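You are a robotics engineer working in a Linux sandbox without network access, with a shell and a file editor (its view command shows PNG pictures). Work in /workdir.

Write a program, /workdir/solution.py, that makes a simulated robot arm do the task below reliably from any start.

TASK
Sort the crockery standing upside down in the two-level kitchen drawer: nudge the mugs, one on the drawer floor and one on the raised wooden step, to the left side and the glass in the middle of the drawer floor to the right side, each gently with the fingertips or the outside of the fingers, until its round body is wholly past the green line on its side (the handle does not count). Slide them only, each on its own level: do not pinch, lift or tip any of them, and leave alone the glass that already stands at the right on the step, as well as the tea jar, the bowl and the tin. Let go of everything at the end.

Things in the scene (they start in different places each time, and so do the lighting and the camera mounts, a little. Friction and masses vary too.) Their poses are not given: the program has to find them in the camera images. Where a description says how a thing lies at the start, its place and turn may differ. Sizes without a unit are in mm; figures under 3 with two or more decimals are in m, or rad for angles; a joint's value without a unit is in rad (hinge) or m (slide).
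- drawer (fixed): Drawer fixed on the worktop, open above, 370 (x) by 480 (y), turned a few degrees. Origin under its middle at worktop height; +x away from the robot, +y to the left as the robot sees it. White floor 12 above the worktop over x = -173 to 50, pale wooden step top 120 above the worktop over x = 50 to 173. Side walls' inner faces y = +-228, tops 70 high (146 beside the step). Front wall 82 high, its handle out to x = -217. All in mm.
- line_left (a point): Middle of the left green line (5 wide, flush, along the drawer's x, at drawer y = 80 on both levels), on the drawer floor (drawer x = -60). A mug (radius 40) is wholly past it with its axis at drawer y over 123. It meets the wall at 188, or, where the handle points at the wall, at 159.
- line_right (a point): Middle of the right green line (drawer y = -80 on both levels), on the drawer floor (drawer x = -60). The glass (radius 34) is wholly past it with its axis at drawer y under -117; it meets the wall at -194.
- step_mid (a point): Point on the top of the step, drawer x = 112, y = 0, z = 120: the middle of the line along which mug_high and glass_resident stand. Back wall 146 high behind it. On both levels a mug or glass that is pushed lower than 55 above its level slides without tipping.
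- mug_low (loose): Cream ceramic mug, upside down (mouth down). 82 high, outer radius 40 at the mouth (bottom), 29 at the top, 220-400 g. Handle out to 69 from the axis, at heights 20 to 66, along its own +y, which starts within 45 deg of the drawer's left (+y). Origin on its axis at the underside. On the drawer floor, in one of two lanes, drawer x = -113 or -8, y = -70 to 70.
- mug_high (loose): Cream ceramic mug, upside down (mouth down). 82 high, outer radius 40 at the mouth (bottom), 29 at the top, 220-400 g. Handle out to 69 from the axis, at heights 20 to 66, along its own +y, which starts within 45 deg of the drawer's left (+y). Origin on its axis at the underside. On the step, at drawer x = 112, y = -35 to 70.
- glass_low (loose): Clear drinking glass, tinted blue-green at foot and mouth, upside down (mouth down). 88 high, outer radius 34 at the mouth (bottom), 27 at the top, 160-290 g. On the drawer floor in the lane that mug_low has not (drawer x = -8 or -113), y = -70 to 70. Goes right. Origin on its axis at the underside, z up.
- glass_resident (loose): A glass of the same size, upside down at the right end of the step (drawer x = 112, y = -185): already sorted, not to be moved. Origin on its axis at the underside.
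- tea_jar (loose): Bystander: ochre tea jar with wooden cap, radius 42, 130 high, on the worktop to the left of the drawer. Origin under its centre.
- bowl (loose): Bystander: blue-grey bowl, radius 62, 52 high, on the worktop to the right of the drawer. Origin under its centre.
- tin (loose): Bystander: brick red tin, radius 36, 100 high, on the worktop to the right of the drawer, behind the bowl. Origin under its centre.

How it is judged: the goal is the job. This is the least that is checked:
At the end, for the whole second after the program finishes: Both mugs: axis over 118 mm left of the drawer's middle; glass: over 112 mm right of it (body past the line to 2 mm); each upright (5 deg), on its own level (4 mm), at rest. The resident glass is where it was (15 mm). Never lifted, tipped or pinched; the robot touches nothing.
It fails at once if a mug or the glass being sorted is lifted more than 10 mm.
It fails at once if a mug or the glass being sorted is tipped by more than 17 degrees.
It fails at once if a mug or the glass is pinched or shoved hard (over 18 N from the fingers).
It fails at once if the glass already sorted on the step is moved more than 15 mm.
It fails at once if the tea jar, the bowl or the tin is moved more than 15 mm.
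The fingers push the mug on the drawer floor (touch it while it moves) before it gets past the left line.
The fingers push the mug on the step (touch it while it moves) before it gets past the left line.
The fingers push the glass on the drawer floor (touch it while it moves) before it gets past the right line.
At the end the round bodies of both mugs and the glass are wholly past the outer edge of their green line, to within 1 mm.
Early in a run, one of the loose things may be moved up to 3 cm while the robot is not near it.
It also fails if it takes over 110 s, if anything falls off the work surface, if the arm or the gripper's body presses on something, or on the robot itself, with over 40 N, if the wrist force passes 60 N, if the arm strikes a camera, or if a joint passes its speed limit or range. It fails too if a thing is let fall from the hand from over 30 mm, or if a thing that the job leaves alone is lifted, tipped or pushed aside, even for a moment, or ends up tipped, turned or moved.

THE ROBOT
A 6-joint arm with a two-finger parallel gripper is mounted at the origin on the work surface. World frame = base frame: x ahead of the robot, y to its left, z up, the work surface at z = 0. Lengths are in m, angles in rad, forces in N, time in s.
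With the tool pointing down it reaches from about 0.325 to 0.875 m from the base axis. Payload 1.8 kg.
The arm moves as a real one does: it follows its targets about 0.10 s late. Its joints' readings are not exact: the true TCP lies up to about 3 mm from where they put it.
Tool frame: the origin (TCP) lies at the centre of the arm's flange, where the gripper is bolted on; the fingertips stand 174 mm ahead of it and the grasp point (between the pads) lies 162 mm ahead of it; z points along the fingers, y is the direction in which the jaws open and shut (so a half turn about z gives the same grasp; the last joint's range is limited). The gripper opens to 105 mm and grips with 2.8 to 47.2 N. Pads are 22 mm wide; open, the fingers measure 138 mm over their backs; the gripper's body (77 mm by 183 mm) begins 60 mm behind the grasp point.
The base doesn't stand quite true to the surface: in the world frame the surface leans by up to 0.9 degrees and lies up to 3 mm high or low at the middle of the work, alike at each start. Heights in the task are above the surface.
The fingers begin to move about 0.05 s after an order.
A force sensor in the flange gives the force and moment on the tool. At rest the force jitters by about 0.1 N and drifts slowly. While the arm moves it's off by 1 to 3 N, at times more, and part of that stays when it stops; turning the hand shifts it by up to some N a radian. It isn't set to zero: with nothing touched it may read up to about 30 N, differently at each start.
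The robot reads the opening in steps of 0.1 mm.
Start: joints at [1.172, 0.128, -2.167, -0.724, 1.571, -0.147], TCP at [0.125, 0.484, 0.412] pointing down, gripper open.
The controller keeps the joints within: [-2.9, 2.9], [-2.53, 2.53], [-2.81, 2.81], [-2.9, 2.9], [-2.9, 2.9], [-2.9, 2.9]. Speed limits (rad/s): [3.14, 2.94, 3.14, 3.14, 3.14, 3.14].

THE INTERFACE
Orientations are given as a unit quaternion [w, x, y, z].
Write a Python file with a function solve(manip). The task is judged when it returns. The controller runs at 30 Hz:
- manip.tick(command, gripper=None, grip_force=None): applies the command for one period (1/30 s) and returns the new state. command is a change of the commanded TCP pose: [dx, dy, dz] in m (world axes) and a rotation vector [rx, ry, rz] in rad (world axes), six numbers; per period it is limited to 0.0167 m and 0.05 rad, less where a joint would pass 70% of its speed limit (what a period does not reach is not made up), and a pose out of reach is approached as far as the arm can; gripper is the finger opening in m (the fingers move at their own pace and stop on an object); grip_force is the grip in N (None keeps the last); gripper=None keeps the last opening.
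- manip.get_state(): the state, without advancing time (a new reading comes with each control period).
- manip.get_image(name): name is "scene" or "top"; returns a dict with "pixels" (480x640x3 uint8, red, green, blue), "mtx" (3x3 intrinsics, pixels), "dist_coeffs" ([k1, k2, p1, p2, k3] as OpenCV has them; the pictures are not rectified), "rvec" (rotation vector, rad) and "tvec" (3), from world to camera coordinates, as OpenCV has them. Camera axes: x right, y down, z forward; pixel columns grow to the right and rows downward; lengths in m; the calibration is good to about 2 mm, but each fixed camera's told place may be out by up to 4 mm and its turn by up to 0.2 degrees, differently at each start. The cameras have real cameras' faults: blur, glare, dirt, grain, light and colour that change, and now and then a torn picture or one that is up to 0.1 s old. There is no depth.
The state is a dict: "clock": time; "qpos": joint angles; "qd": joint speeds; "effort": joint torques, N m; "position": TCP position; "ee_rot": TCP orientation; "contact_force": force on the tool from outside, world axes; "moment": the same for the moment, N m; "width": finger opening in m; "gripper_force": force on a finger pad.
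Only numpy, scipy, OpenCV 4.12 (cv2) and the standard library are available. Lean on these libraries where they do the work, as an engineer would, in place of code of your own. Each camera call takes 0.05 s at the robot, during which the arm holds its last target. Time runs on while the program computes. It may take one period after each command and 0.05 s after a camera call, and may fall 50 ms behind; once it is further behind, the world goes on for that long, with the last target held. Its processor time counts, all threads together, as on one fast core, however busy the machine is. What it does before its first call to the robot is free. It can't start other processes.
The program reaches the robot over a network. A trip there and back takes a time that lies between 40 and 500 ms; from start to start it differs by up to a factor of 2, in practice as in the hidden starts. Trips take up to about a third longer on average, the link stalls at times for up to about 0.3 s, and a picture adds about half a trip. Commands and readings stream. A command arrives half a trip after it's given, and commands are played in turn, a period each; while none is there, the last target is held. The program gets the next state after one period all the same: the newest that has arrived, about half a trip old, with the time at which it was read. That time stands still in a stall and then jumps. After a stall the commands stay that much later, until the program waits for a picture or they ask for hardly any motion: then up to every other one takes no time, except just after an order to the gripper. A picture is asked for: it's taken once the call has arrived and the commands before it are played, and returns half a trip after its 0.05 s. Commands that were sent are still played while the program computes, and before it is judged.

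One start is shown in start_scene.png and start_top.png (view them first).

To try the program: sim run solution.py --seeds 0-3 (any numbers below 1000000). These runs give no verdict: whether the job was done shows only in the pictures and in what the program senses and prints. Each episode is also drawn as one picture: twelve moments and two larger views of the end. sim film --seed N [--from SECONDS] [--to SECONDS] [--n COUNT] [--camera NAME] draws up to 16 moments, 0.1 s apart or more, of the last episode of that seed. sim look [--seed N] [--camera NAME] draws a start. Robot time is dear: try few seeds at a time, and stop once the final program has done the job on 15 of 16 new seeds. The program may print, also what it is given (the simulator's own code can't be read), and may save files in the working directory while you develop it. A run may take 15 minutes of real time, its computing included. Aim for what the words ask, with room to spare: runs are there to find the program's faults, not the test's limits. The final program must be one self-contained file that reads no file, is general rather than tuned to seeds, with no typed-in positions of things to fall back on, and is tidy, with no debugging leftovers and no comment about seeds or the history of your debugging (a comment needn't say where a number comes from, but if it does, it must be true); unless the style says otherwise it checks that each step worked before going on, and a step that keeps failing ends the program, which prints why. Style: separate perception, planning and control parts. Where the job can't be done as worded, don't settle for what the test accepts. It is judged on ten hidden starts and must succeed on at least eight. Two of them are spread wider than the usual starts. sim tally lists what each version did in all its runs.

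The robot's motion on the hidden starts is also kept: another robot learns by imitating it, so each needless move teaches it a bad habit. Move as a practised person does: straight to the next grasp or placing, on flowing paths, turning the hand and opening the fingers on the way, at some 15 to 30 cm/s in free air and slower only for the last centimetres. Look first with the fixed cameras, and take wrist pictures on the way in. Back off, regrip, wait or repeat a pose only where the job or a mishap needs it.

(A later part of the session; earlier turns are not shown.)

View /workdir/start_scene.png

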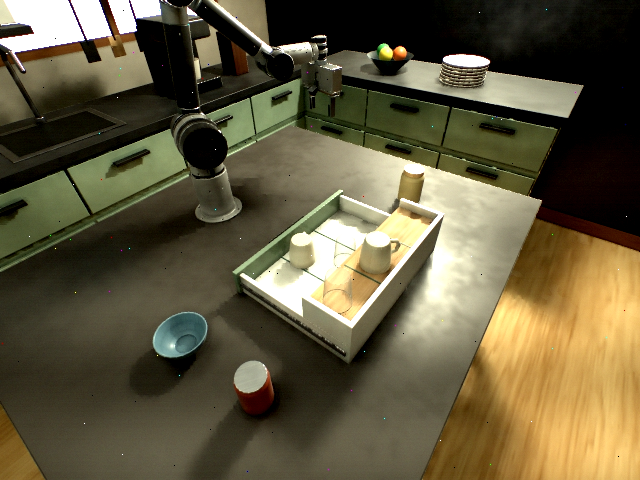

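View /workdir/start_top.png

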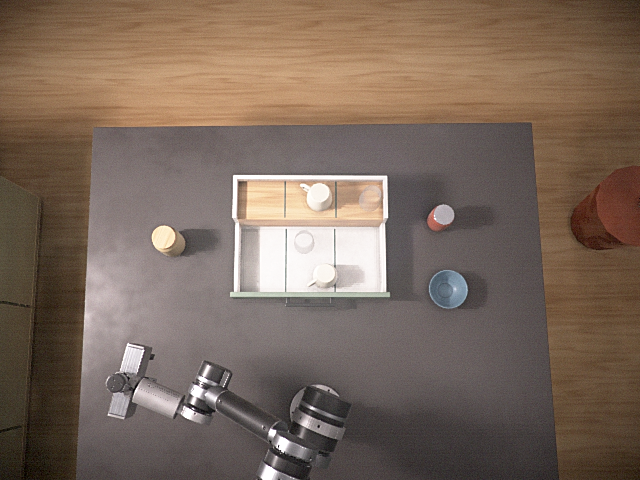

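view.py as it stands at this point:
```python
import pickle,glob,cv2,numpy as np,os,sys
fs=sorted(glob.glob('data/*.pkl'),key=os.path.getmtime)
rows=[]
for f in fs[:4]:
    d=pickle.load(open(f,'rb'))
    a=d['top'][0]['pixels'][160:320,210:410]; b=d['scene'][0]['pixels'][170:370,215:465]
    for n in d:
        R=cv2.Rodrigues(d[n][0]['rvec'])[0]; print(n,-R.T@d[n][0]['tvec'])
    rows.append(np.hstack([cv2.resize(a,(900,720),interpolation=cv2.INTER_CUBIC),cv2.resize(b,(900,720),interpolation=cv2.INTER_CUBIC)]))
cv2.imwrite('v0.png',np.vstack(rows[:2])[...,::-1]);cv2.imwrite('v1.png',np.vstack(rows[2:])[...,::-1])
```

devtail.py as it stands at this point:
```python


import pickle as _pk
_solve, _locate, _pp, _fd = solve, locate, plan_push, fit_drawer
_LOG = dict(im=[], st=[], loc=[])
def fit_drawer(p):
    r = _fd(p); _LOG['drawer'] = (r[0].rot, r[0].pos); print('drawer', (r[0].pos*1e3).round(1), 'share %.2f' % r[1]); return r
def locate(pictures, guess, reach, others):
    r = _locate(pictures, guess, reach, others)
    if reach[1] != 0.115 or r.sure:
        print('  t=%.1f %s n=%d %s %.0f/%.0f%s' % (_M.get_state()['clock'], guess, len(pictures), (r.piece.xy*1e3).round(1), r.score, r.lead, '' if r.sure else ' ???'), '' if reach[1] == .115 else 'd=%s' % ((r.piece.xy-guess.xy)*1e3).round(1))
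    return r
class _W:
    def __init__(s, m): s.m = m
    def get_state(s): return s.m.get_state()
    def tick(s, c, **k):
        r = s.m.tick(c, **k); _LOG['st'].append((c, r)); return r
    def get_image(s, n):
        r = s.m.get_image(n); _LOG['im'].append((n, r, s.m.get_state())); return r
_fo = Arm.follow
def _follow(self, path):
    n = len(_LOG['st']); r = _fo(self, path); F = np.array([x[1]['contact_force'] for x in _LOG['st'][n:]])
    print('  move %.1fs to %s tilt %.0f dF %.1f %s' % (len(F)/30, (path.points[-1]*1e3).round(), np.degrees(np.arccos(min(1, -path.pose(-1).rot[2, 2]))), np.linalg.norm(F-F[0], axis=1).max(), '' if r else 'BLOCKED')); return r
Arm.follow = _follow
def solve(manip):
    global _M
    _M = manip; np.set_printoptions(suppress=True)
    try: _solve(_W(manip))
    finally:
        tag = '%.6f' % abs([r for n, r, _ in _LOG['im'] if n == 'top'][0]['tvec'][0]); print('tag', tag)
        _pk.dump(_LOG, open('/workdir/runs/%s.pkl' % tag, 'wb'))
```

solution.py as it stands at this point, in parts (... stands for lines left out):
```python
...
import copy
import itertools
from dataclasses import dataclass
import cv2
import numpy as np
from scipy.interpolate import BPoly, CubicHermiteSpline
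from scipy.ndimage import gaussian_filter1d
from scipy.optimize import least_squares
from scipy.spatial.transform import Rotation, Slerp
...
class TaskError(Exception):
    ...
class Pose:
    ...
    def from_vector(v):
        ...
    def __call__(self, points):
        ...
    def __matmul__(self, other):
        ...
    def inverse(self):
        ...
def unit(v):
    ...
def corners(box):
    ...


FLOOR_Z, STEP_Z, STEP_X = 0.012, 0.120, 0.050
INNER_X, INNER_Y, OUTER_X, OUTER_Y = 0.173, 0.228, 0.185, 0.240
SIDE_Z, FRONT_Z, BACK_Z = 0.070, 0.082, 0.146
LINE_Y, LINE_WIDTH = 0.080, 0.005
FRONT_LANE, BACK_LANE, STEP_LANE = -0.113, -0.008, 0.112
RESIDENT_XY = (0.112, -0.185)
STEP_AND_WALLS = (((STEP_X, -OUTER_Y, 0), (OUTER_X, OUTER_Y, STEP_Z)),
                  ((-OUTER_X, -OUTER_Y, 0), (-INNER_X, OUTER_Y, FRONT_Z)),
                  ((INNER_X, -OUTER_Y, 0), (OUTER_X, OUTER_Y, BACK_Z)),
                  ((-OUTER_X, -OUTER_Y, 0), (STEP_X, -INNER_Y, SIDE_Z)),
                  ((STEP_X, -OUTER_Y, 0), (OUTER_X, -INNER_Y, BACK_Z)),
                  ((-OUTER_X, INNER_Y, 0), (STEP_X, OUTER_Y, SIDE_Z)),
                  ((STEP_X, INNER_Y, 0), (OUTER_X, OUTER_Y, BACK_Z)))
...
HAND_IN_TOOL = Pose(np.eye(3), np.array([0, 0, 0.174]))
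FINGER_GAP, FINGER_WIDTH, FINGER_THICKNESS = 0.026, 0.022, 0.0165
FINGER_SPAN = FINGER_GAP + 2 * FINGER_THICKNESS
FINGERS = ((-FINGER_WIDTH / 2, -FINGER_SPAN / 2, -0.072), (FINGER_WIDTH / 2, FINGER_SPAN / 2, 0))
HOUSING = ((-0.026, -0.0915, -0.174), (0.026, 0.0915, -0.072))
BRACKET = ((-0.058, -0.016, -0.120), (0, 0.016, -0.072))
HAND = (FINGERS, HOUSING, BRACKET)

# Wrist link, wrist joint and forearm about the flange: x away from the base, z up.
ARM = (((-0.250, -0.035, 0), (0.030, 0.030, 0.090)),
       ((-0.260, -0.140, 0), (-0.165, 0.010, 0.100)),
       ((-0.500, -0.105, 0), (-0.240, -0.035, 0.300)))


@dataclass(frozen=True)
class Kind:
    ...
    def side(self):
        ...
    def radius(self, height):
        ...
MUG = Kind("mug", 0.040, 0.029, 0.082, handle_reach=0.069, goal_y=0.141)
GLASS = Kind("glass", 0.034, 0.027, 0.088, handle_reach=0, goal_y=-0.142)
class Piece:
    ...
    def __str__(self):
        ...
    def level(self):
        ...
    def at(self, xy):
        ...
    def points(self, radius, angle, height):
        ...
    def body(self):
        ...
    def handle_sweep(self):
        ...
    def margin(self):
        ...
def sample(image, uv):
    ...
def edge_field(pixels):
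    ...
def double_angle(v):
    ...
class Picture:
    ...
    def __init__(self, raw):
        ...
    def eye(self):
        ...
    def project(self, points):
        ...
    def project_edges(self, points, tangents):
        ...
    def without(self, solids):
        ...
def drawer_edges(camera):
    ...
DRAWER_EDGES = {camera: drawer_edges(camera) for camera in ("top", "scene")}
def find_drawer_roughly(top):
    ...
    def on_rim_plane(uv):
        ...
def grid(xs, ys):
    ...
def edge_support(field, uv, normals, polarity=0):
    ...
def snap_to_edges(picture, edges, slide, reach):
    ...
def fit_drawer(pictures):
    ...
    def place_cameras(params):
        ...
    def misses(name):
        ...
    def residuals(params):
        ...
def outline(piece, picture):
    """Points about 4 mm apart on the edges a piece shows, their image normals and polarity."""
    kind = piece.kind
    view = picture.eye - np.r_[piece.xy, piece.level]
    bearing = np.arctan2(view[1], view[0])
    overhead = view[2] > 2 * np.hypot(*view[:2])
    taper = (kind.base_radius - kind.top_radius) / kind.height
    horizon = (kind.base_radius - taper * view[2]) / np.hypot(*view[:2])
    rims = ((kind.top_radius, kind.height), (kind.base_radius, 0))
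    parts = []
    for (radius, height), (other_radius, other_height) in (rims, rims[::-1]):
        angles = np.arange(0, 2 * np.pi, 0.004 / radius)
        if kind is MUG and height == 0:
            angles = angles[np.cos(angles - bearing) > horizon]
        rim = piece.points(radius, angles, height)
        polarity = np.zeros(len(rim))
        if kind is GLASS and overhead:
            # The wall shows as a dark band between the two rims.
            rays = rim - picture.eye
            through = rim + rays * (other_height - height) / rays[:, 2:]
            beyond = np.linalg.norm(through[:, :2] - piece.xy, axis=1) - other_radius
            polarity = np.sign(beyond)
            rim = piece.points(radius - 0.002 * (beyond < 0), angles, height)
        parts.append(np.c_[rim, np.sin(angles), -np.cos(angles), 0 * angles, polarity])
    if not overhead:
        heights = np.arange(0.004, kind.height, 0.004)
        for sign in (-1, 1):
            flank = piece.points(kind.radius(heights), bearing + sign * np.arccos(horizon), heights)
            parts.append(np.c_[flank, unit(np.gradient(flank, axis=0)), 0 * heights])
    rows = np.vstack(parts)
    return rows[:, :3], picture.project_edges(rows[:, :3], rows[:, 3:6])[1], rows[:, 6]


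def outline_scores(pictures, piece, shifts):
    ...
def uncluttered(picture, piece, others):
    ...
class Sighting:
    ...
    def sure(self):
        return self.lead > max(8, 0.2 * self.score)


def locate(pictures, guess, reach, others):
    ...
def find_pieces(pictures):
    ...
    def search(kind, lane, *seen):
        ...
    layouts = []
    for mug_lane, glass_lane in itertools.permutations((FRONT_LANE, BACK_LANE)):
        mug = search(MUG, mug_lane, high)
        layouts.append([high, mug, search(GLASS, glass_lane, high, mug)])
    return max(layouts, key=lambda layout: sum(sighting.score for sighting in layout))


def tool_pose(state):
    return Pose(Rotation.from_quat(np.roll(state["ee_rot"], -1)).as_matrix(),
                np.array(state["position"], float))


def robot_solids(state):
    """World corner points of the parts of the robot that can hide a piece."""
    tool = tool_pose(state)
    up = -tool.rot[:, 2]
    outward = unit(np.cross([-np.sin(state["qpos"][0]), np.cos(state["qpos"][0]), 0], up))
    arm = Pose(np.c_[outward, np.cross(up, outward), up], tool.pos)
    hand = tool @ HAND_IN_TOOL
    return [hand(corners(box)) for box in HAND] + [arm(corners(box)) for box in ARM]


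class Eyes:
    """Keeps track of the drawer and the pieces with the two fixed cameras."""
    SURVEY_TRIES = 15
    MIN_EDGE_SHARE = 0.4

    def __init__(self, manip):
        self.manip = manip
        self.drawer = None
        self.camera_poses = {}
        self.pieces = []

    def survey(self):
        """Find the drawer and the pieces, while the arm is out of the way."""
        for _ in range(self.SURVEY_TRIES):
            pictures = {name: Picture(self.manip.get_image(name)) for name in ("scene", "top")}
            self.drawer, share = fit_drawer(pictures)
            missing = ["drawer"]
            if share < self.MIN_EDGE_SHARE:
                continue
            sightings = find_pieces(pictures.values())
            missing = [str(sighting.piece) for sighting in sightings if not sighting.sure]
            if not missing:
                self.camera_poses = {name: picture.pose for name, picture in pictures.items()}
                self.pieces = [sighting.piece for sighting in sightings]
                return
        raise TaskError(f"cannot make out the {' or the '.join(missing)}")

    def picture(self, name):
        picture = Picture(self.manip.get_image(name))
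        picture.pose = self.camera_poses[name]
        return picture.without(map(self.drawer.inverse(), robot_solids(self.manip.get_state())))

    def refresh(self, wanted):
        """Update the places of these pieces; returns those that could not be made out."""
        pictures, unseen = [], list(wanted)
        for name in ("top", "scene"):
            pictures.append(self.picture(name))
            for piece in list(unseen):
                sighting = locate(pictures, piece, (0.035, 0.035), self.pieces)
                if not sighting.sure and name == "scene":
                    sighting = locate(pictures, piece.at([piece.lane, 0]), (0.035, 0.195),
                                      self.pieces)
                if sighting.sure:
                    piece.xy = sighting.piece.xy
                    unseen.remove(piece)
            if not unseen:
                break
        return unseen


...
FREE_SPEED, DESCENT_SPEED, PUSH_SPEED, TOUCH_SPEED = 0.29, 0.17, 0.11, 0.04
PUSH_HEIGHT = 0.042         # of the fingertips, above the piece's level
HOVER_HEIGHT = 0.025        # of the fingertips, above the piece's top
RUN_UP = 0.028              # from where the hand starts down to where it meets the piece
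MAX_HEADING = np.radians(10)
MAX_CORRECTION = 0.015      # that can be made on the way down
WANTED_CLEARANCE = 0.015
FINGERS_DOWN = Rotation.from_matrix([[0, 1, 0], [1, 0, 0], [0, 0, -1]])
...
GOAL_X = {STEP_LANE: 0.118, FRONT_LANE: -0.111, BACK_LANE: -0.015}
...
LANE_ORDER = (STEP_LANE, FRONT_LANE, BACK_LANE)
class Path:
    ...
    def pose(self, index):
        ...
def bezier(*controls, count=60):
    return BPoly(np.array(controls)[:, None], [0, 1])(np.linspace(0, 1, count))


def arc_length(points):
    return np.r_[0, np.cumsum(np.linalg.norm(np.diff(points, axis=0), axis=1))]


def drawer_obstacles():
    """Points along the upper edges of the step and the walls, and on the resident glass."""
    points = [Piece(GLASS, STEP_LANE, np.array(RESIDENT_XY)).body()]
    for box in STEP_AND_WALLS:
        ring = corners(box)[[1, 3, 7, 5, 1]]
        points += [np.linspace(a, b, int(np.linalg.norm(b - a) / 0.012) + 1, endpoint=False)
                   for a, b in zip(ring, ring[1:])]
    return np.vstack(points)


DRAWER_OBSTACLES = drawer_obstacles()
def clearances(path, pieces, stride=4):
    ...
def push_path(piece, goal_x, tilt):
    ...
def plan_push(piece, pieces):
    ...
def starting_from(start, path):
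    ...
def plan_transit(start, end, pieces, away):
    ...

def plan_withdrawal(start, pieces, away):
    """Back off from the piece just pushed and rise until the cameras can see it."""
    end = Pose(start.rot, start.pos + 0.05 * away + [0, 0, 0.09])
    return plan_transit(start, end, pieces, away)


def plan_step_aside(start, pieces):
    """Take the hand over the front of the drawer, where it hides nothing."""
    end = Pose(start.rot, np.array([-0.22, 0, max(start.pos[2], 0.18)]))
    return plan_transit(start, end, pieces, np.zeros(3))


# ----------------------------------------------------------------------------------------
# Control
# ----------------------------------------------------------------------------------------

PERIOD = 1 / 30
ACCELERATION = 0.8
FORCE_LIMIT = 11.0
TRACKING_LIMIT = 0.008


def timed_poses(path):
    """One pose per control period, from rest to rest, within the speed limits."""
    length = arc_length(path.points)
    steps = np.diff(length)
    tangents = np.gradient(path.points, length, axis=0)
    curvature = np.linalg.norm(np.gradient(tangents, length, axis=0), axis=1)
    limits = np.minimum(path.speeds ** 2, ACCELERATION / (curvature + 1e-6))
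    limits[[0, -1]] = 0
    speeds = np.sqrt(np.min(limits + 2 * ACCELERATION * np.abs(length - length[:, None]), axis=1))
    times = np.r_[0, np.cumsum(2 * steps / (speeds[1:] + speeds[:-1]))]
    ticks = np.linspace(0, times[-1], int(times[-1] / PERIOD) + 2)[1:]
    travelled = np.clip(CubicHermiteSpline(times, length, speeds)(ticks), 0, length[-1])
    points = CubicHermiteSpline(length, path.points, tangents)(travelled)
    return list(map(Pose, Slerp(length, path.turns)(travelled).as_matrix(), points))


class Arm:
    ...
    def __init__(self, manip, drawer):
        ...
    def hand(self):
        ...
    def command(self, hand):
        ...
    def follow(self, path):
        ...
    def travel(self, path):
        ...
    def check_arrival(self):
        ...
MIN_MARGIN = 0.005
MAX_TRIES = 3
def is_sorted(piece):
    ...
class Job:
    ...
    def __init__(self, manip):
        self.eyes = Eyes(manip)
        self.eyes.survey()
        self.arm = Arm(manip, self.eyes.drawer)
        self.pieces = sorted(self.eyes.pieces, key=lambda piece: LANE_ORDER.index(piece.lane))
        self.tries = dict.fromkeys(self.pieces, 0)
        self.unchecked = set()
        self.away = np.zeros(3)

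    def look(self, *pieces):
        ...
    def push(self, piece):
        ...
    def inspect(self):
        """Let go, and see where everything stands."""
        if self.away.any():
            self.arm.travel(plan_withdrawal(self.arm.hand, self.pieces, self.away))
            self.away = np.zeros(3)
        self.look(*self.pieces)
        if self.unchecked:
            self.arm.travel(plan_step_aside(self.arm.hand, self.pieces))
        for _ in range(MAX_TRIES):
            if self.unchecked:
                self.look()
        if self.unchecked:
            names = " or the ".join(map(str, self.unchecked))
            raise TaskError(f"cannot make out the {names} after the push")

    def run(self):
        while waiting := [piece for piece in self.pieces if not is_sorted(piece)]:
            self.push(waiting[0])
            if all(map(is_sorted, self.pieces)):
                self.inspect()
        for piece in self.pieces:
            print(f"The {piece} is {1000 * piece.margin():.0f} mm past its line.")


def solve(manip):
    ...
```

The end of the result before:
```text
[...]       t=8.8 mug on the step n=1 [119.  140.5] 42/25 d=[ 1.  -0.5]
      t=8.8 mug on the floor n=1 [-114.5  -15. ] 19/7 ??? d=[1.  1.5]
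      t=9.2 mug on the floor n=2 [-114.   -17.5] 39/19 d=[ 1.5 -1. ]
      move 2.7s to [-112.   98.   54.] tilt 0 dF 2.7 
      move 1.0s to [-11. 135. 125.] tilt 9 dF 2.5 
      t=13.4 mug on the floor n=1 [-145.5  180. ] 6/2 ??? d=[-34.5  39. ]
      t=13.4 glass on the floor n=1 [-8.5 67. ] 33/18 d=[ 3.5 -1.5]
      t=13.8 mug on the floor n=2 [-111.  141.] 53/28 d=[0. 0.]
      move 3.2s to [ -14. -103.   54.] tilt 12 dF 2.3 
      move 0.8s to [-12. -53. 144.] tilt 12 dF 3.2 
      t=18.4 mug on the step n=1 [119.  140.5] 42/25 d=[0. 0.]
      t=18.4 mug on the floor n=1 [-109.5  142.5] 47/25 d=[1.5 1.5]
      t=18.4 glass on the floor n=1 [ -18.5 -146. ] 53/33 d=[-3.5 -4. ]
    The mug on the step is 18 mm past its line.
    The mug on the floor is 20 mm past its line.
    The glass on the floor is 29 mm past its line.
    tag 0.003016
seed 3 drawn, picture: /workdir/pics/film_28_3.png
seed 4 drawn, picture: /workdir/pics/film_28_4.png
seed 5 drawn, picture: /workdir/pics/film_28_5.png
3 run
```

```bash
cd /workdir; cat > vr.py <<'E'
from solution import *
import pickle,sys
rows=[]
for tag in sys.argv[1:]:
    L=pickle.load(open('runs/%s.pkl'%tag,'rb')); D=Pose(*L['drawer']); row=[]
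    for n,r,s in L['im'][2:8]:
        p=Picture(r); c=(p.project(D(np.array([0,0,.08])))-[100,100]).astype(int)
        a=cv2.resize(p.pixels[c[1]:c[1]+200,c[0]:c[0]+200],None,fx=2,fy=2,interpolation=cv2.INTER_CUBIC).clip(0,255).astype(np.uint8)
        for so in robot_solids(s): cv2.polylines(a,[cv2.convexHull(((p.project(so)-c+.5)*2).astype(np.int32))],True,(255,0,0),1)
        row.append(a)
    rows.append(np.hstack((row+[row[0]*0]*5)[:5]))
cv2.imwrite('v0.png',np.vstack(rows)[...,::-1])
E
python3 vr.py 0.001139 0.001790 0.003016
```

View /workdir/v0.png

View /workdir/pics/film_28_5.png

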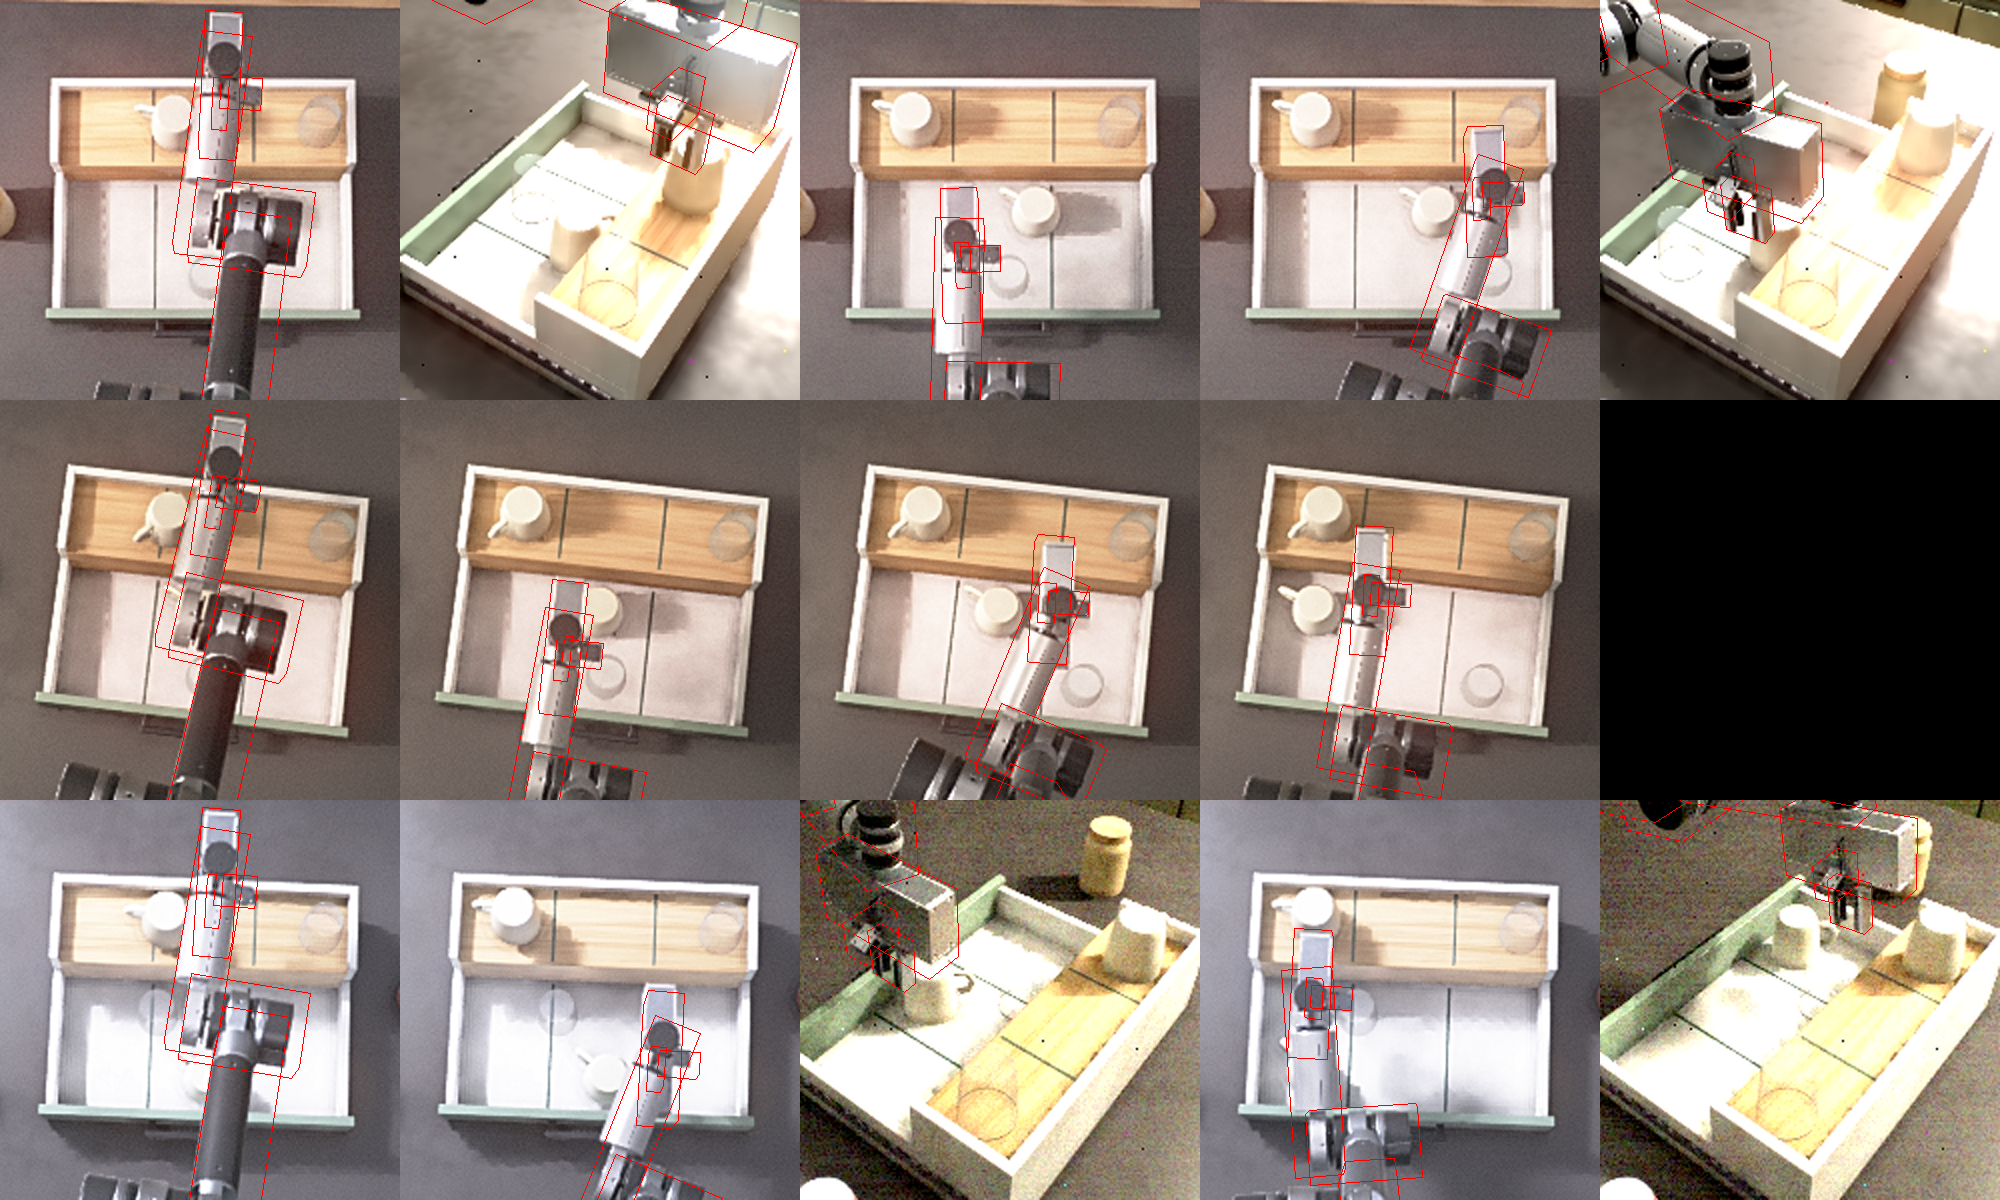

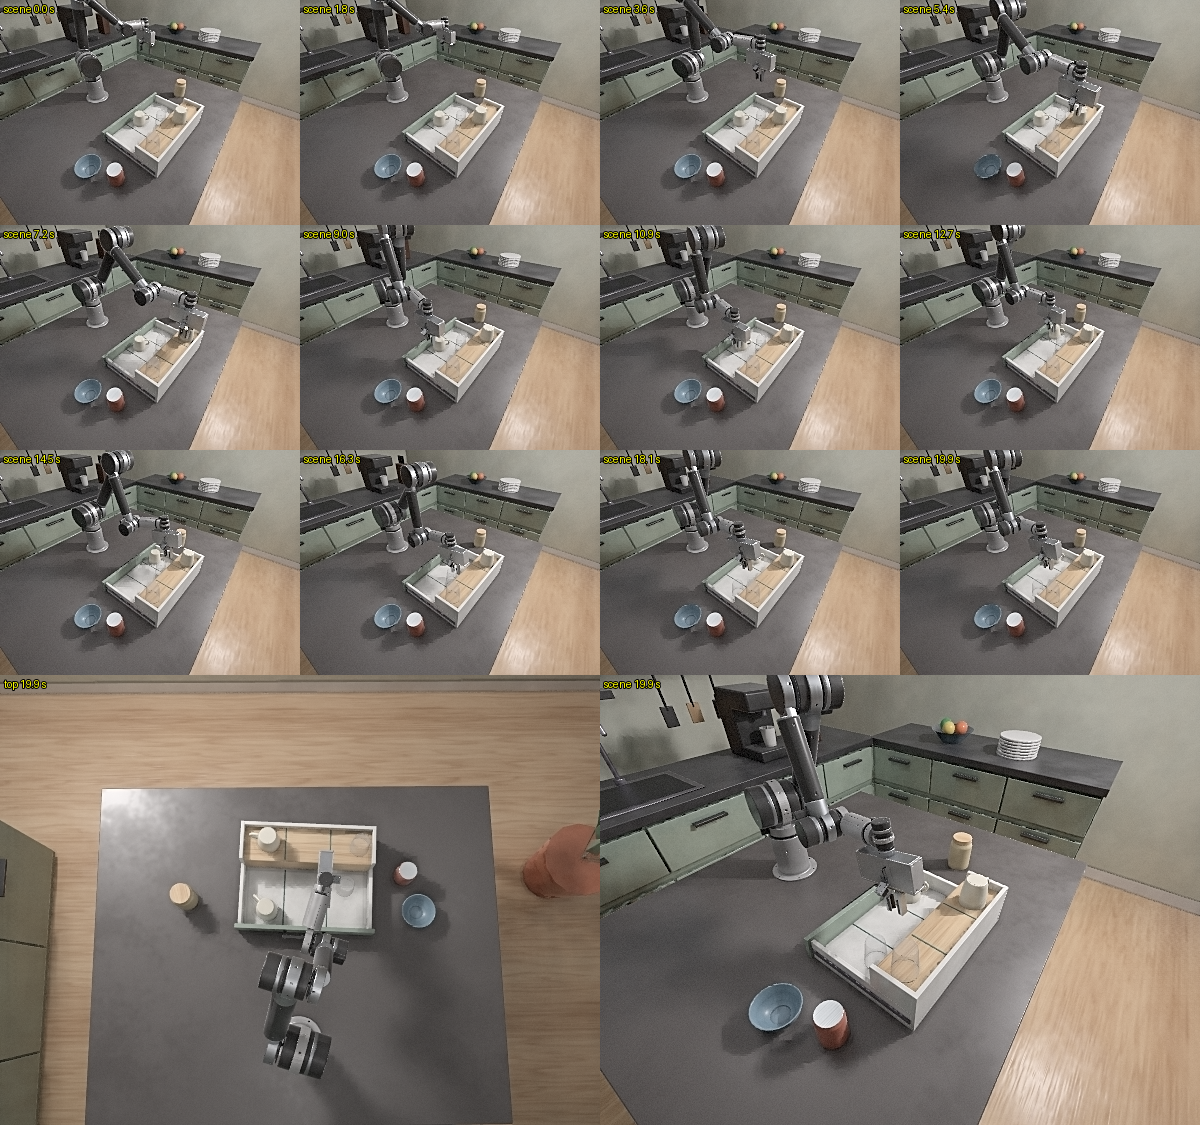

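```bash
cd /workdir; cat > t5.py <<'E'
import pickle,glob,sys,types,numpy as np
src=open('solution.py').read()
def load(s):
    m=types.ModuleType('m'); sys.modules['m']=m; exec(s,m.__dict__); return m
S=load(src); A=[]
for f in sorted(glob.glob('data/*.pkl')):
    d=pickle.load(open(f,'rb')); P={n:S.Picture(d[n][0]) for n in d}; S.fit_drawer(P); A.append((P,[(x.piece.lane,x.piece.xy) for x in S.find_pieces(P.values())]))
np.set_printoptions(precision=2,suppress=True,linewidth=200)
for w in (0,.5,1):
    S=load(src.replace('polarity = np.zeros(len(rim))','polarity = np.full(len(rim), -%f if kind is MUG and height else 0.)'%w))
    for j in (0,1):
      for cams in (['top'],['top','scene']):
        r=[]
        for P,L in A:
            ps=[S.Piece(S.MUG,*L[0]),S.Piece(S.MUG,*L[1])]; x=S.locate([P[c] for c in cams],ps[j],(.035,.035),ps); r.append([x.lead,x.lead/x.score,1e3*np.linalg.norm(x.piece.xy-ps[j].xy)])
        print(w,j,cams,np.min(r,0),np.median(r,0),np.max(r,0))
for cond in ('',' and piece.level == FLOOR_Z'):
    S=load(src.replace('GLASS and overhead','GLASS and overhead'+cond))
    r=[S.locate(P.values(),S.Piece(S.GLASS,S.STEP_LANE,np.array([.112,-.16])),(.035,.04),[]) for P,L in A]
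    print(np.array([[*x.piece.xy*1e3,x.score,x.lead] for x in r]).T.round())
E
export OMP_NUM_THREADS=1 OPENBLAS_NUM_THREADS=1; python3 t5.py
```

```text
0 0 ['top'] [18.12  0.47  0.  ] [30.   0.6  0.6] [38.15  0.73  1.8 ]
0 0 ['top', 'scene'] [44.39  0.48  0.  ] [60.31  0.58  0.  ] [82.72  0.7   0.5 ]
0 1 ['top'] [5.04 0.16 0.  ] [24.38  0.54  1.12] [29.75  0.67  3.04]
0 1 ['top', 'scene'] [19.56  0.34  0.  ] [48.76  0.56  0.  ] [84.92  0.68  0.5 ]
0.5 0 ['top'] [24.37  0.41  0.  ] [38.37  0.61  1.  ] [54.92  0.75  2.  ]
0.5 0 ['top', 'scene'] [67.    0.55  0.  ] [86.87  0.61  0.5 ] [113.75   0.72   1.12]
0.5 1 ['top'] [6.78 0.17 0.5 ] [32.32  0.54  1.79] [43.94  0.67  3.54]
0.5 1 ['top', 'scene'] [26.27  0.36  0.  ] [67.42  0.57  0.6 ] [109.37   0.71   2.06]
1 0 ['top'] [26.75  0.35  0.  ] [46.49  0.59  1.12] [69.07  0.72  2.92]
1 0 ['top', 'scene'] [88.79  0.55  0.  ] [111.8    0.63   0.5 ] [142.19   0.72   1.8 ]
1 1 ['top'] [7.82 0.14 0.5 ] [39.51  0.52  2.03] [54.46  0.72 11.28]
1 1 ['top', 'scene'] [29.    0.33  0.  ] [81.69  0.57  1.  ] [129.97   0.72   2.55]
[[ 130.  114.  115.  110.  108.  115.  109.  112.  109.  111.  129.  112.  110.  117.  106.  112.  108.  114.  114.  113.  111.  109.  114.  108.]
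 [-192. -183. -188. -180. -182. -183. -184. -182. -179. -188. -194. -182. -188. -190. -183. -184. -185. -184. -184. -180. -182. -190. -188. -178.]
 [  65.  112.  125.   83.   97.   87.  100.   72.  115.   99.   70.   78.  124.   90.   99.   87.   96.  113.   82.   90.   87.   75.   95.   82.]
 [   3.   41.   36.   18.   40.   15.   37.   15.   38.   43.    8.   17.   71.   29.   21.   12.   36.   17.   19.   31.   19.   24.   19.   15.]]
[[ 112.  114.  114.  110.  108.  115.  110.  112.  110.  112.  113.  112.  111.  116.  109.  112.  109.  114.  114.  113.  111.  108.  112.  108.]
 [-182. -184. -186. -180. -182. -184. -184. -182. -180. -190. -188. -182. -187. -187. -188. -184. -184. -184. -187. -180. -181. -187. -187. -179.]
 [  61.   85.  103.   68.   62.   68.   76.   75.  103.   85.   51.   63.   87.   74.   81.   70.   81.   91.   69.   74.   83.   73.   73.   58.]
 [  18.   44.   35.   26.   21.   20.   27.   33.   42.   37.    8.   23.   41.   34.   35.   18.   34.   23.   26.   35.   21.   38.   11.   13.]]
```

```bash
cd /workdir; python3 - <<'E'
s=open('solution.py').read()
def rep(a,b):
    global s
    assert a in s,a
    s=s.replace(a,b)
def between(a,b,new):
    global s
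    i=s.index(a); j=s.index(b,i); s=s[:i]+new+s[j:]
rep('''        if kind is GLASS and overhead:
            # The wall shows as a dark band between the two rims.
''','''        if kind is MUG and height > 0:
            # The upturned foot is mostly brighter than what surrounds it.
            polarity -= 0.5
        elif kind is GLASS and overhead and piece.level == FLOOR_Z:
            # On white, the wall shows as a dark band between the two rims.
''')
rep("RESIDENT_XY = (0.112, -0.185)\n","")
rep("((-0.250, -0.035, 0), (0.030, 0.030, 0.090))","((-0.250, -0.035, 0.030), (0.030, 0.025, 0.090))")
between("def drawer_obstacles","    for box in STEP_AND_WALLS:\n        ring",'''def drawer_obstacles():
    """Points along the upper edges of the step and the walls."""
    points = []
''')
rep('''        return self.lead > max(8, 0.2 * self.score)
''','''        return self.lead > max(10, 0.2 * self.score)

    @property
    def unmistakable(self):
        return self.lead > max(18, 0.3 * self.score)

    def confirms(self, expected):
        """Less evidence will do when the best place is the one that was expected."""
        return self.score > 15 and np.linalg.norm(self.piece.xy - expected.xy) < 0.007
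''')
between("        self.pieces = []\n","    def survey","        self.pieces = []\n        self.resident = None\n\n")
rep('''sighting in sightings]
                return
''','''sighting in sightings]
                self.resident = find_resident(pictures.values())
                return
''')
rep('''def tool_pose(''','''def find_resident(pictures):
    """The glass that stands on the step between the right line and the wall."""
    middle, half_width = -(INNER_Y + LINE_Y) / 2, (INNER_Y - LINE_Y) / 2
    return locate(pictures, Piece(GLASS, STEP_LANE, np.array([STEP_LANE, middle])),
                  (0.030, half_width - GLASS.base_radius), []).piece


def tool_pose(''')
between("    def refresh","\n\n# ------",'''    def refresh(self, wanted, also=()):
        """Update the places of the wanted pieces, and of those in `also` that show plainly.

        Returns the wanted pieces that could not be made out."""
        pictures = [self.picture("top")]
        for piece in also:
            sighting = locate(pictures, piece, self.NEARBY, self.pieces)
            if sighting.unmistakable and not sighting.confirms(piece):
                piece.xy = sighting.piece.xy
        unseen = [piece for piece in wanted if not self.track(pictures, piece)]
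        if unseen:
            pictures.append(self.picture("scene"))
        return {piece for piece in unseen
                if not (self.track(pictures, piece) or self.search_lane(pictures, piece))}

    def track(self, pictures, piece):
        sighting = locate(pictures, piece, self.NEARBY, self.pieces)
        if sighting.confirms(piece):
            piece.xy = (piece.xy + sighting.piece.xy) / 2
            return True
        if sighting.unmistakable:
            piece.xy = sighting.piece.xy
        return sighting.unmistakable

    def search_lane(self, pictures, piece):
        sighting = locate(pictures, piece.at([piece.lane, 0]),
                          (self.NEARBY[0], INNER_Y - piece.kind.base_radius), self.pieces)
        if sighting.sure:
            piece.xy = sighting.piece.xy
        return sighting.sure
''')
rep("    MIN_EDGE_SHARE = 0.4\n","    MIN_EDGE_SHARE = 0.35\n    NEARBY = (0.035, 0.035)\n")
between("def plan_step_aside","\n\n# ------",'''def plan_step_aside(start, pieces, hidden):
    """Take the hand to where it no longer hides a piece from the cameras."""
    end = np.r_[start.pos[0], hidden.xy[1] - 0.13 * hidden.kind.side, max(start.pos[2], 0.19)]
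    return plan_transit(start, Pose(start.rot, end), pieces, np.zeros(3))
''')
rep("FORCE_LIMIT = 11.0","FORCE_LIMIT = 12.0")
between("        self.tries = dict","    def run(self)",'''        self.obstacles = self.pieces + [self.eyes.resident]
        self.tries = dict.fromkeys(self.pieces, 0)
        self.unchecked = set()      # pushed, and not seen since
        self.away = np.zeros(3)     # the way off the piece that the fingers are touching

    def look(self, *pieces):
        """Look for these pieces and the unchecked ones; returns those not made out."""
        wanted = [piece for piece in self.pieces if piece in pieces or piece in self.unchecked]
        unseen = self.eyes.refresh(wanted, [o for o in self.obstacles if o not in wanted])
        self.unchecked &= unseen
        return unseen

    def travel(self, path):
        if not self.arm.follow(path):
            raise TaskError("the hand met something in what should be free air")
        self.away = np.zeros(3)

    def line_up(self, piece):
        """Plan the push on a piece and bring the hand to its start."""
        path = plan_push(piece, self.obstacles)
        if np.linalg.norm(path.points[0] - self.arm.hand.pos) > MAX_CORRECTION:
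            self.travel(plan_transit(self.arm.hand, path.pose(0), self.obstacles, self.away))
        return starting_from(self.arm.hand, path)

    def push(self, piece):
        """Hover behind the piece, see where it stands now, and slide it to its goal."""
        self.tries[piece] += 1
        if self.tries[piece] > MAX_TRIES:
            raise TaskError(f"the {piece} is not past its line after {MAX_TRIES} tries")
        self.line_up(piece)
        if piece in self.look(piece):
            self.travel(plan_step_aside(self.arm.hand, self.obstacles, piece))
            if piece in self.look(piece):
                print(f"The {piece} does not show; going by where it was last seen.")
        self.arm.check_arrival()
        if is_sorted(piece):
            return
        path = self.line_up(piece)
        if self.arm.follow(path):
            forward = unit(path.points[-1] - path.points[-2])
            piece.xy = piece.xy + forward[:2] * (piece.kind.goal_y - piece.xy[1]) / forward[1]
            self.away = -forward
        else:
            print(f"Backed off: the push on the {piece} met resistance.")
        self.unchecked.add(piece)

    def inspect(self):
        """Let go, and check the pushes whose outcome has not been seen yet."""
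        if self.away.any():
            self.travel(plan_withdrawal(self.arm.hand, self.obstacles, self.away))
        for attempt in range(Eyes.SURVEY_TRIES):
            unseen = self.look()
            if not unseen:
                return
            hidden = min(unseen, key=self.pieces.index)
            if attempt == 0:
                self.travel(plan_step_aside(self.arm.hand, self.obstacles, hidden))
        raise TaskError(f"cannot make out the {hidden} to check its push")

''')
s=s.replace("SURVEY_TRIES = 15","MAX_LOOKS = 12").replace("SURVEY_TRIES","MAX_LOOKS").replace("range(Eyes.MAX_LOOKS)","range(MAX_TRIES)")
# turn-rate limit in the timing
rep('''    limits[[0, -1]] = 0
''','''    turning = (path.turns[1:] * path.turns[:-1].inv()).magnitude() / steps
    limits[1:] = np.minimum(limits[1:], (TURN_SPEED / (turning + 1e-6)) ** 2)
    limits[[0, -1]] = 0
''')
rep("ACCELERATION = 0.8\n","ACCELERATION = 0.8\nTURN_SPEED = 0.8\n")
open('solution.py','w').write(s)
E
cat > t6.py <<'E'
# replay logged looks with the belief off by up to 3 cm
from solution import *
import pickle,glob
E
sed -i 's/if reach\[1\] != 0.115 or r.sure:/if reach[1] != 0.115 and (sys._getframe(1).f_code.co_name != "refresh" or (r.unmistakable and not r.confirms(guess))):/; s/^import pickle as _pk/import pickle as _pk, sys/' devtail.py; rm t6.py
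cat solution.py devtail.py > dev.py; sim run dev.py --seeds 9-14 | grep -v drawn
```

```text
seed 9: ran (17.27 s, 0.64 s of it while the program computed)
  peaks (forces smoothed over 0.04 s; joint_speed as a share of its limit): {'wrist_N': 1.77, 'joint_speed': 0.31}
  printed:
    drawer [586.5   5.3   0.6] share 0.73
      t=1.1 glass on the step n=2 [ 112.  -182.5] 77/34 d=[ -0.  -28.5]
      move 2.9s to [110.  -3. 227.] tilt 0 dF 2.2 
      t=4.6 mug on the step n=1 [115.   69.5] 38/22 d=[1.  1.5]
      move 1.9s to [116.  98. 162.] tilt 0 dF 2.0 
      move 1.3s to [-113.  -13.  119.] tilt 0 dF 3.1 
      t=8.3 mug on the step n=1 [118. 141.] 46/24 d=[0. 0.]
      t=8.3 mug on the floor n=1 [-110.5   61. ] 14/5 ??? d=[1.5 3. ]
      t=8.7 mug on the floor n=2 [-110.5   61. ] 29/6 ??? d=[1.5 3. ]
      move 2.0s to [-111.   98.   54.] tilt 0 dF 2.8 
      move 1.0s to [-12.  56. 125.] tilt 9 dF 3.4 
      t=12.1 mug on the floor n=1 [-112.   145.5] 43/22 d=[-1.   4.5]
      t=12.1 glass on the floor n=1 [-12.5 -10.5] 46/32 d=[0.5 0. ]
      move 2.4s to [ -14. -103.   54.] tilt 9 dF 1.9 
      move 0.8s to [-13. -53. 144.] tilt 9 dF 2.4 
      t=15.8 glass on the floor n=1 [ -15. -143.] 50/27 d=[ 0. -1.]
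    The mug on the step is 19 mm past its line.
    The mug on the floor is 21 mm past its line.
    The glass on the floor is 26 mm past its line.
    tag 0.006188
seed 10: ran (17.07 s, 0.66 s of it while the program computed)
  peaks (forces smoothed over 0.04 s; joint_speed as a share of its limit): {'wrist_N': 1.7, 'joint_speed': 0.3}
  printed:
    drawer [ 526.8 -107.9   -1.1] share 0.88
      t=1.1 glass on the step n=2 [ 112. -187.] 73/17 d=[ -0. -33.]
      move 3.2s to [112. -19. 227.] tilt 0 dF 2.3 
      t=4.8 mug on the step n=1 [115.   52.5] 51/21 d=[0.5 1. ]
      move 2.0s to [116.  98. 162.] tilt 0 dF 3.0 
      move 1.3s to [-113.   18.  125.] tilt 0 dF 3.2 
      t=8.6 mug on the step n=1 [119.5 142. ] 58/34 d=[1.5 1. ]
      t=8.7 glass on the floor n=1 [-113.  -56.] 33/19 d=[-1. -7.]
      move 2.0s to [-112. -103.   54.] tilt 0 dF 1.8 
      move 1.0s to [ -3.  -5. 119.] tilt 9 dF 2.9 
      t=12.4 glass on the floor n=1 [-112. -141.] 138/107 d=[-1.  1.]
      t=12.4 mug on the floor n=1 [-9. 67.] 40/25 d=[0.  1.5]
      move 1.9s to [-12.  98.  54.] tilt 9 dF 2.6 
      move 0.8s to [ -8.  48. 144.] tilt 9 dF 2.5 
      t=15.6 mug on the floor n=1 [-11.5 145. ] 67/46 d=[3.5 4. ]
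    The mug on the step is 19 mm past its line.
    The glass on the floor is 25 mm past its line.
    The mug on the floor is 21 mm past its line.
    tag 0.028350
seed 11: ran (18.32 s, 0.55 s of it while the program computed)
  peaks (forces smoothed over 0.04 s; joint_speed as a share of its limit): {'wrist_N': 2.5, 'joint_speed': 0.32}
  printed:
    drawer [537.4  44.4  -0.7] share 0.88
      t=1.0 glass on the step n=2 [ 112.  -182.5] 59/24 d=[ -0.  -28.5]
      move 3.0s to [109. -92. 227.] tilt 0 dF 2.1 
      t=4.5 mug on the step n=1 [110.5 -17.5] 36/22 d=[-1.   3.5]
      move 2.7s to [116.  98. 162.] tilt 0 dF 2.9 
      move 1.3s to [-119.  -11.  119.] tilt 0 dF 3.2 
      t=8.9 mug on the step n=1 [116. 139.] 53/27 d=[-2. -2.]
      t=8.9 mug on the floor n=1 [-115.    61.5] 14/4 ??? d=[0.5 1.5]
      t=9.2 mug on the floor n=2 [-114.    54.5] 47/18 d=[ 1.5 -5.5]
      move 2.0s to [-113.   98.   54.] tilt 0 dF 3.5 
      move 1.0s to [ -2.  82. 125.] tilt 9 dF 4.4 
      t=12.6 mug on the floor n=1 [-117.  144.] 26/12 d=[-6.  3.]
      t=12.6 glass on the floor n=1 [-3.  15.5] 11/7 ??? d=[3.  0.5]
      t=12.9 glass on the floor n=2 [-4. 14.] 31/11 d=[ 2. -1.]
      move 2.7s to [ -13. -103.   54.] tilt 9 dF 2.3 
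      move 0.8s to [ -9. -53. 144.] tilt 9 dF 3.0 
      t=16.9 glass on the floor n=1 [ -18.5 -146.5] 79/64 d=[-3.5 -4.5]
    The mug on the step is 18 mm past its line.
    The mug on the floor is 20 mm past its line.
    The glass on the floor is 28 mm past its line.
    tag 0.011886
seed 12: ran (17.77 s, 0.6 s of it while the program computed)
  peaks (forces smoothed over 0.04 s; joint_speed as a share of its limit): {'wrist_N': 1.5, 'joint_speed': 0.34}
  printed:
    drawer [607.2  48.7  -1.1] share 0.68
      t=1.2 glass on the step n=2 [ 116.  -186.5] 75/32 d=[  4.  -32.5]
      move 3.1s to [108. -62. 227.] tilt 0 dF 2.1 
      t=4.9 mug on the step n=1 [111.5  11. ] 55/39 d=[0.  2.5]
      move 2.4s to [116.  98. 162.] tilt 0 dF 2.2 
      move 1.3s to [-116.   29.  125.] tilt 0 dF 3.9 
      t=9.1 mug on the step n=1 [121. 140.] 60/32 d=[ 3. -1.]
      t=9.2 glass on the floor n=1 [-114.   -38.5] 61/50 d=[ 0. -1.]
      move 2.2s to [-112. -103.   54.] tilt 0 dF 2.1 
      move 1.0s to [  3. -21. 119.] tilt 12 dF 2.7 
      t=12.9 glass on the floor n=1 [-106.5 -143. ] 121/107 d=[ 4.5 -1. ]
      t=12.9 mug on the floor n=1 [-5.5 53. ] 39/21 d=[-0.5  3.5]
      move 2.0s to [-10.  98.  54.] tilt 12 dF 1.6 
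      move 0.8s to [ -5.  49. 144.] tilt 12 dF 2.6 
      t=16.4 mug on the floor n=1 [ -8.5 141.5] 70/52 d=[6.5 0.5]
    The mug on the step is 18 mm past its line.
    The glass on the floor is 26 mm past its line.
    The mug on the floor is 19 mm past its line.
    tag 0.012910
seed 13: ran (17.56 s, 0.62 s of it while the program computed)
  peaks (forces smoothed over 0.04 s; joint_speed as a share of its limit): {'wrist_N': 2.51, 'joint_speed': 0.29}
  printed:
    drawer [589.1  90.9  -0.8] share 0.61
      t=1.1 glass on the step n=2 [ 108.  -182.5] 63/22 d=[ -4.  -28.5]
      move 2.8s to [106. -20. 227.] tilt 0 dF 2.4 
      t=4.4 mug on the step n=1 [112.  53.] 43/27 d=[0.5 2. ]
      move 2.0s to [115.  98. 162.] tilt 0 dF 3.1 
      move 1.3s to [-117.  129.  125.] tilt 0 dF 3.1 
      t=8.2 mug on the step n=1 [118.5 140.5] 74/50 d=[ 0.5 -0.5]
      t=8.2 glass on the floor n=1 [-116.    61.5] 71/59 d=[-0.5 -0.5]
      move 3.1s to [-112. -103.   54.] tilt 0 dF 2.1 
      move 1.0s to [  3.  -1. 119.] tilt 12 dF 3.2 
      t=12.9 glass on the floor n=1 [-109.5 -143.5] 111/90 d=[ 1.5 -1.5]
      t=12.9 mug on the floor n=1 [-6.5 71. ] 33/24 d=[-0.5  2. ]
      move 1.9s to [-10.  99.  54.] tilt 12 dF 2.5 
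      move 0.8s to [ -4.  49. 144.] tilt 12 dF 5.4 
      t=16.1 mug on the floor n=1 [-14.  142.5] 61/37 d=[1.  1.5]
    The mug on the step is 18 mm past its line.
    The glass on the floor is 26 mm past its line.
    The mug on the floor is 19 mm past its line.
    tag 0.003090
seed 14: ran (19.93 s, 0.77 s of it while the program computed)
  peaks (forces smoothed over 0.04 s; joint_speed as a share of its limit): {'wrist_N': 1.37, 'joint_speed': 0.27}
  printed:
    drawer [599.8 -62.7  -0.3] share 0.81
      t=1.2 glass on the step n=2 [ 113.5 -180. ] 94/39 d=[  1.5 -26. ]
      move 3.3s to [113. -63. 227.] tilt 0 dF 2.0 
      t=5.0 mug on the step n=1 [114.   9.] 43/24 d=[-0.5  1. ]
      move 2.4s to [117.  98. 162.] tilt 0 dF 3.2 
      move 1.4s to [-113.  -64.  119.] tilt 0 dF 3.4 
      t=9.4 mug on the step n=1 [115. 143.] 72/52 d=[-3.  2.]
      t=9.4 mug on the floor n=1 [-108.5   15. ] 20/4 ??? d=[4. 8.]
      t=9.8 mug on the floor n=2 [-112.    7.] 34/7 ??? d=[0.5 0. ]
      move 2.4s to [-111.   98.   54.] tilt 0 dF 3.4 
      move 1.0s to [ -9.  76. 125.] tilt 9 dF 2.5 
      t=13.8 mug on the floor n=1 [-84.5 150.5] 20/6 ??? d=[26.5  9.5]
      t=13.8 glass on the floor n=1 [-11.    9.5] 48/31 d=[0.  0.5]
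      t=14.3 mug on the floor n=2 [-111.   140.5] 51/26 d=[ 0.  -0.5]
      move 2.6s to [ -14. -103.   54.] tilt 9 dF 2.5 
      move 0.8s to [-13. -53. 144.] tilt 9 dF 2.7 
      t=18.4 glass on the floor n=1 [ -21.  -142.5] 61/45 d=[-6.  -0.5]
    The mug on the step is 20 mm past its line.
    The mug on the floor is 18 mm past its line.
    The glass on the floor is 26 mm past its line.
    tag 0.022035
6 run
```

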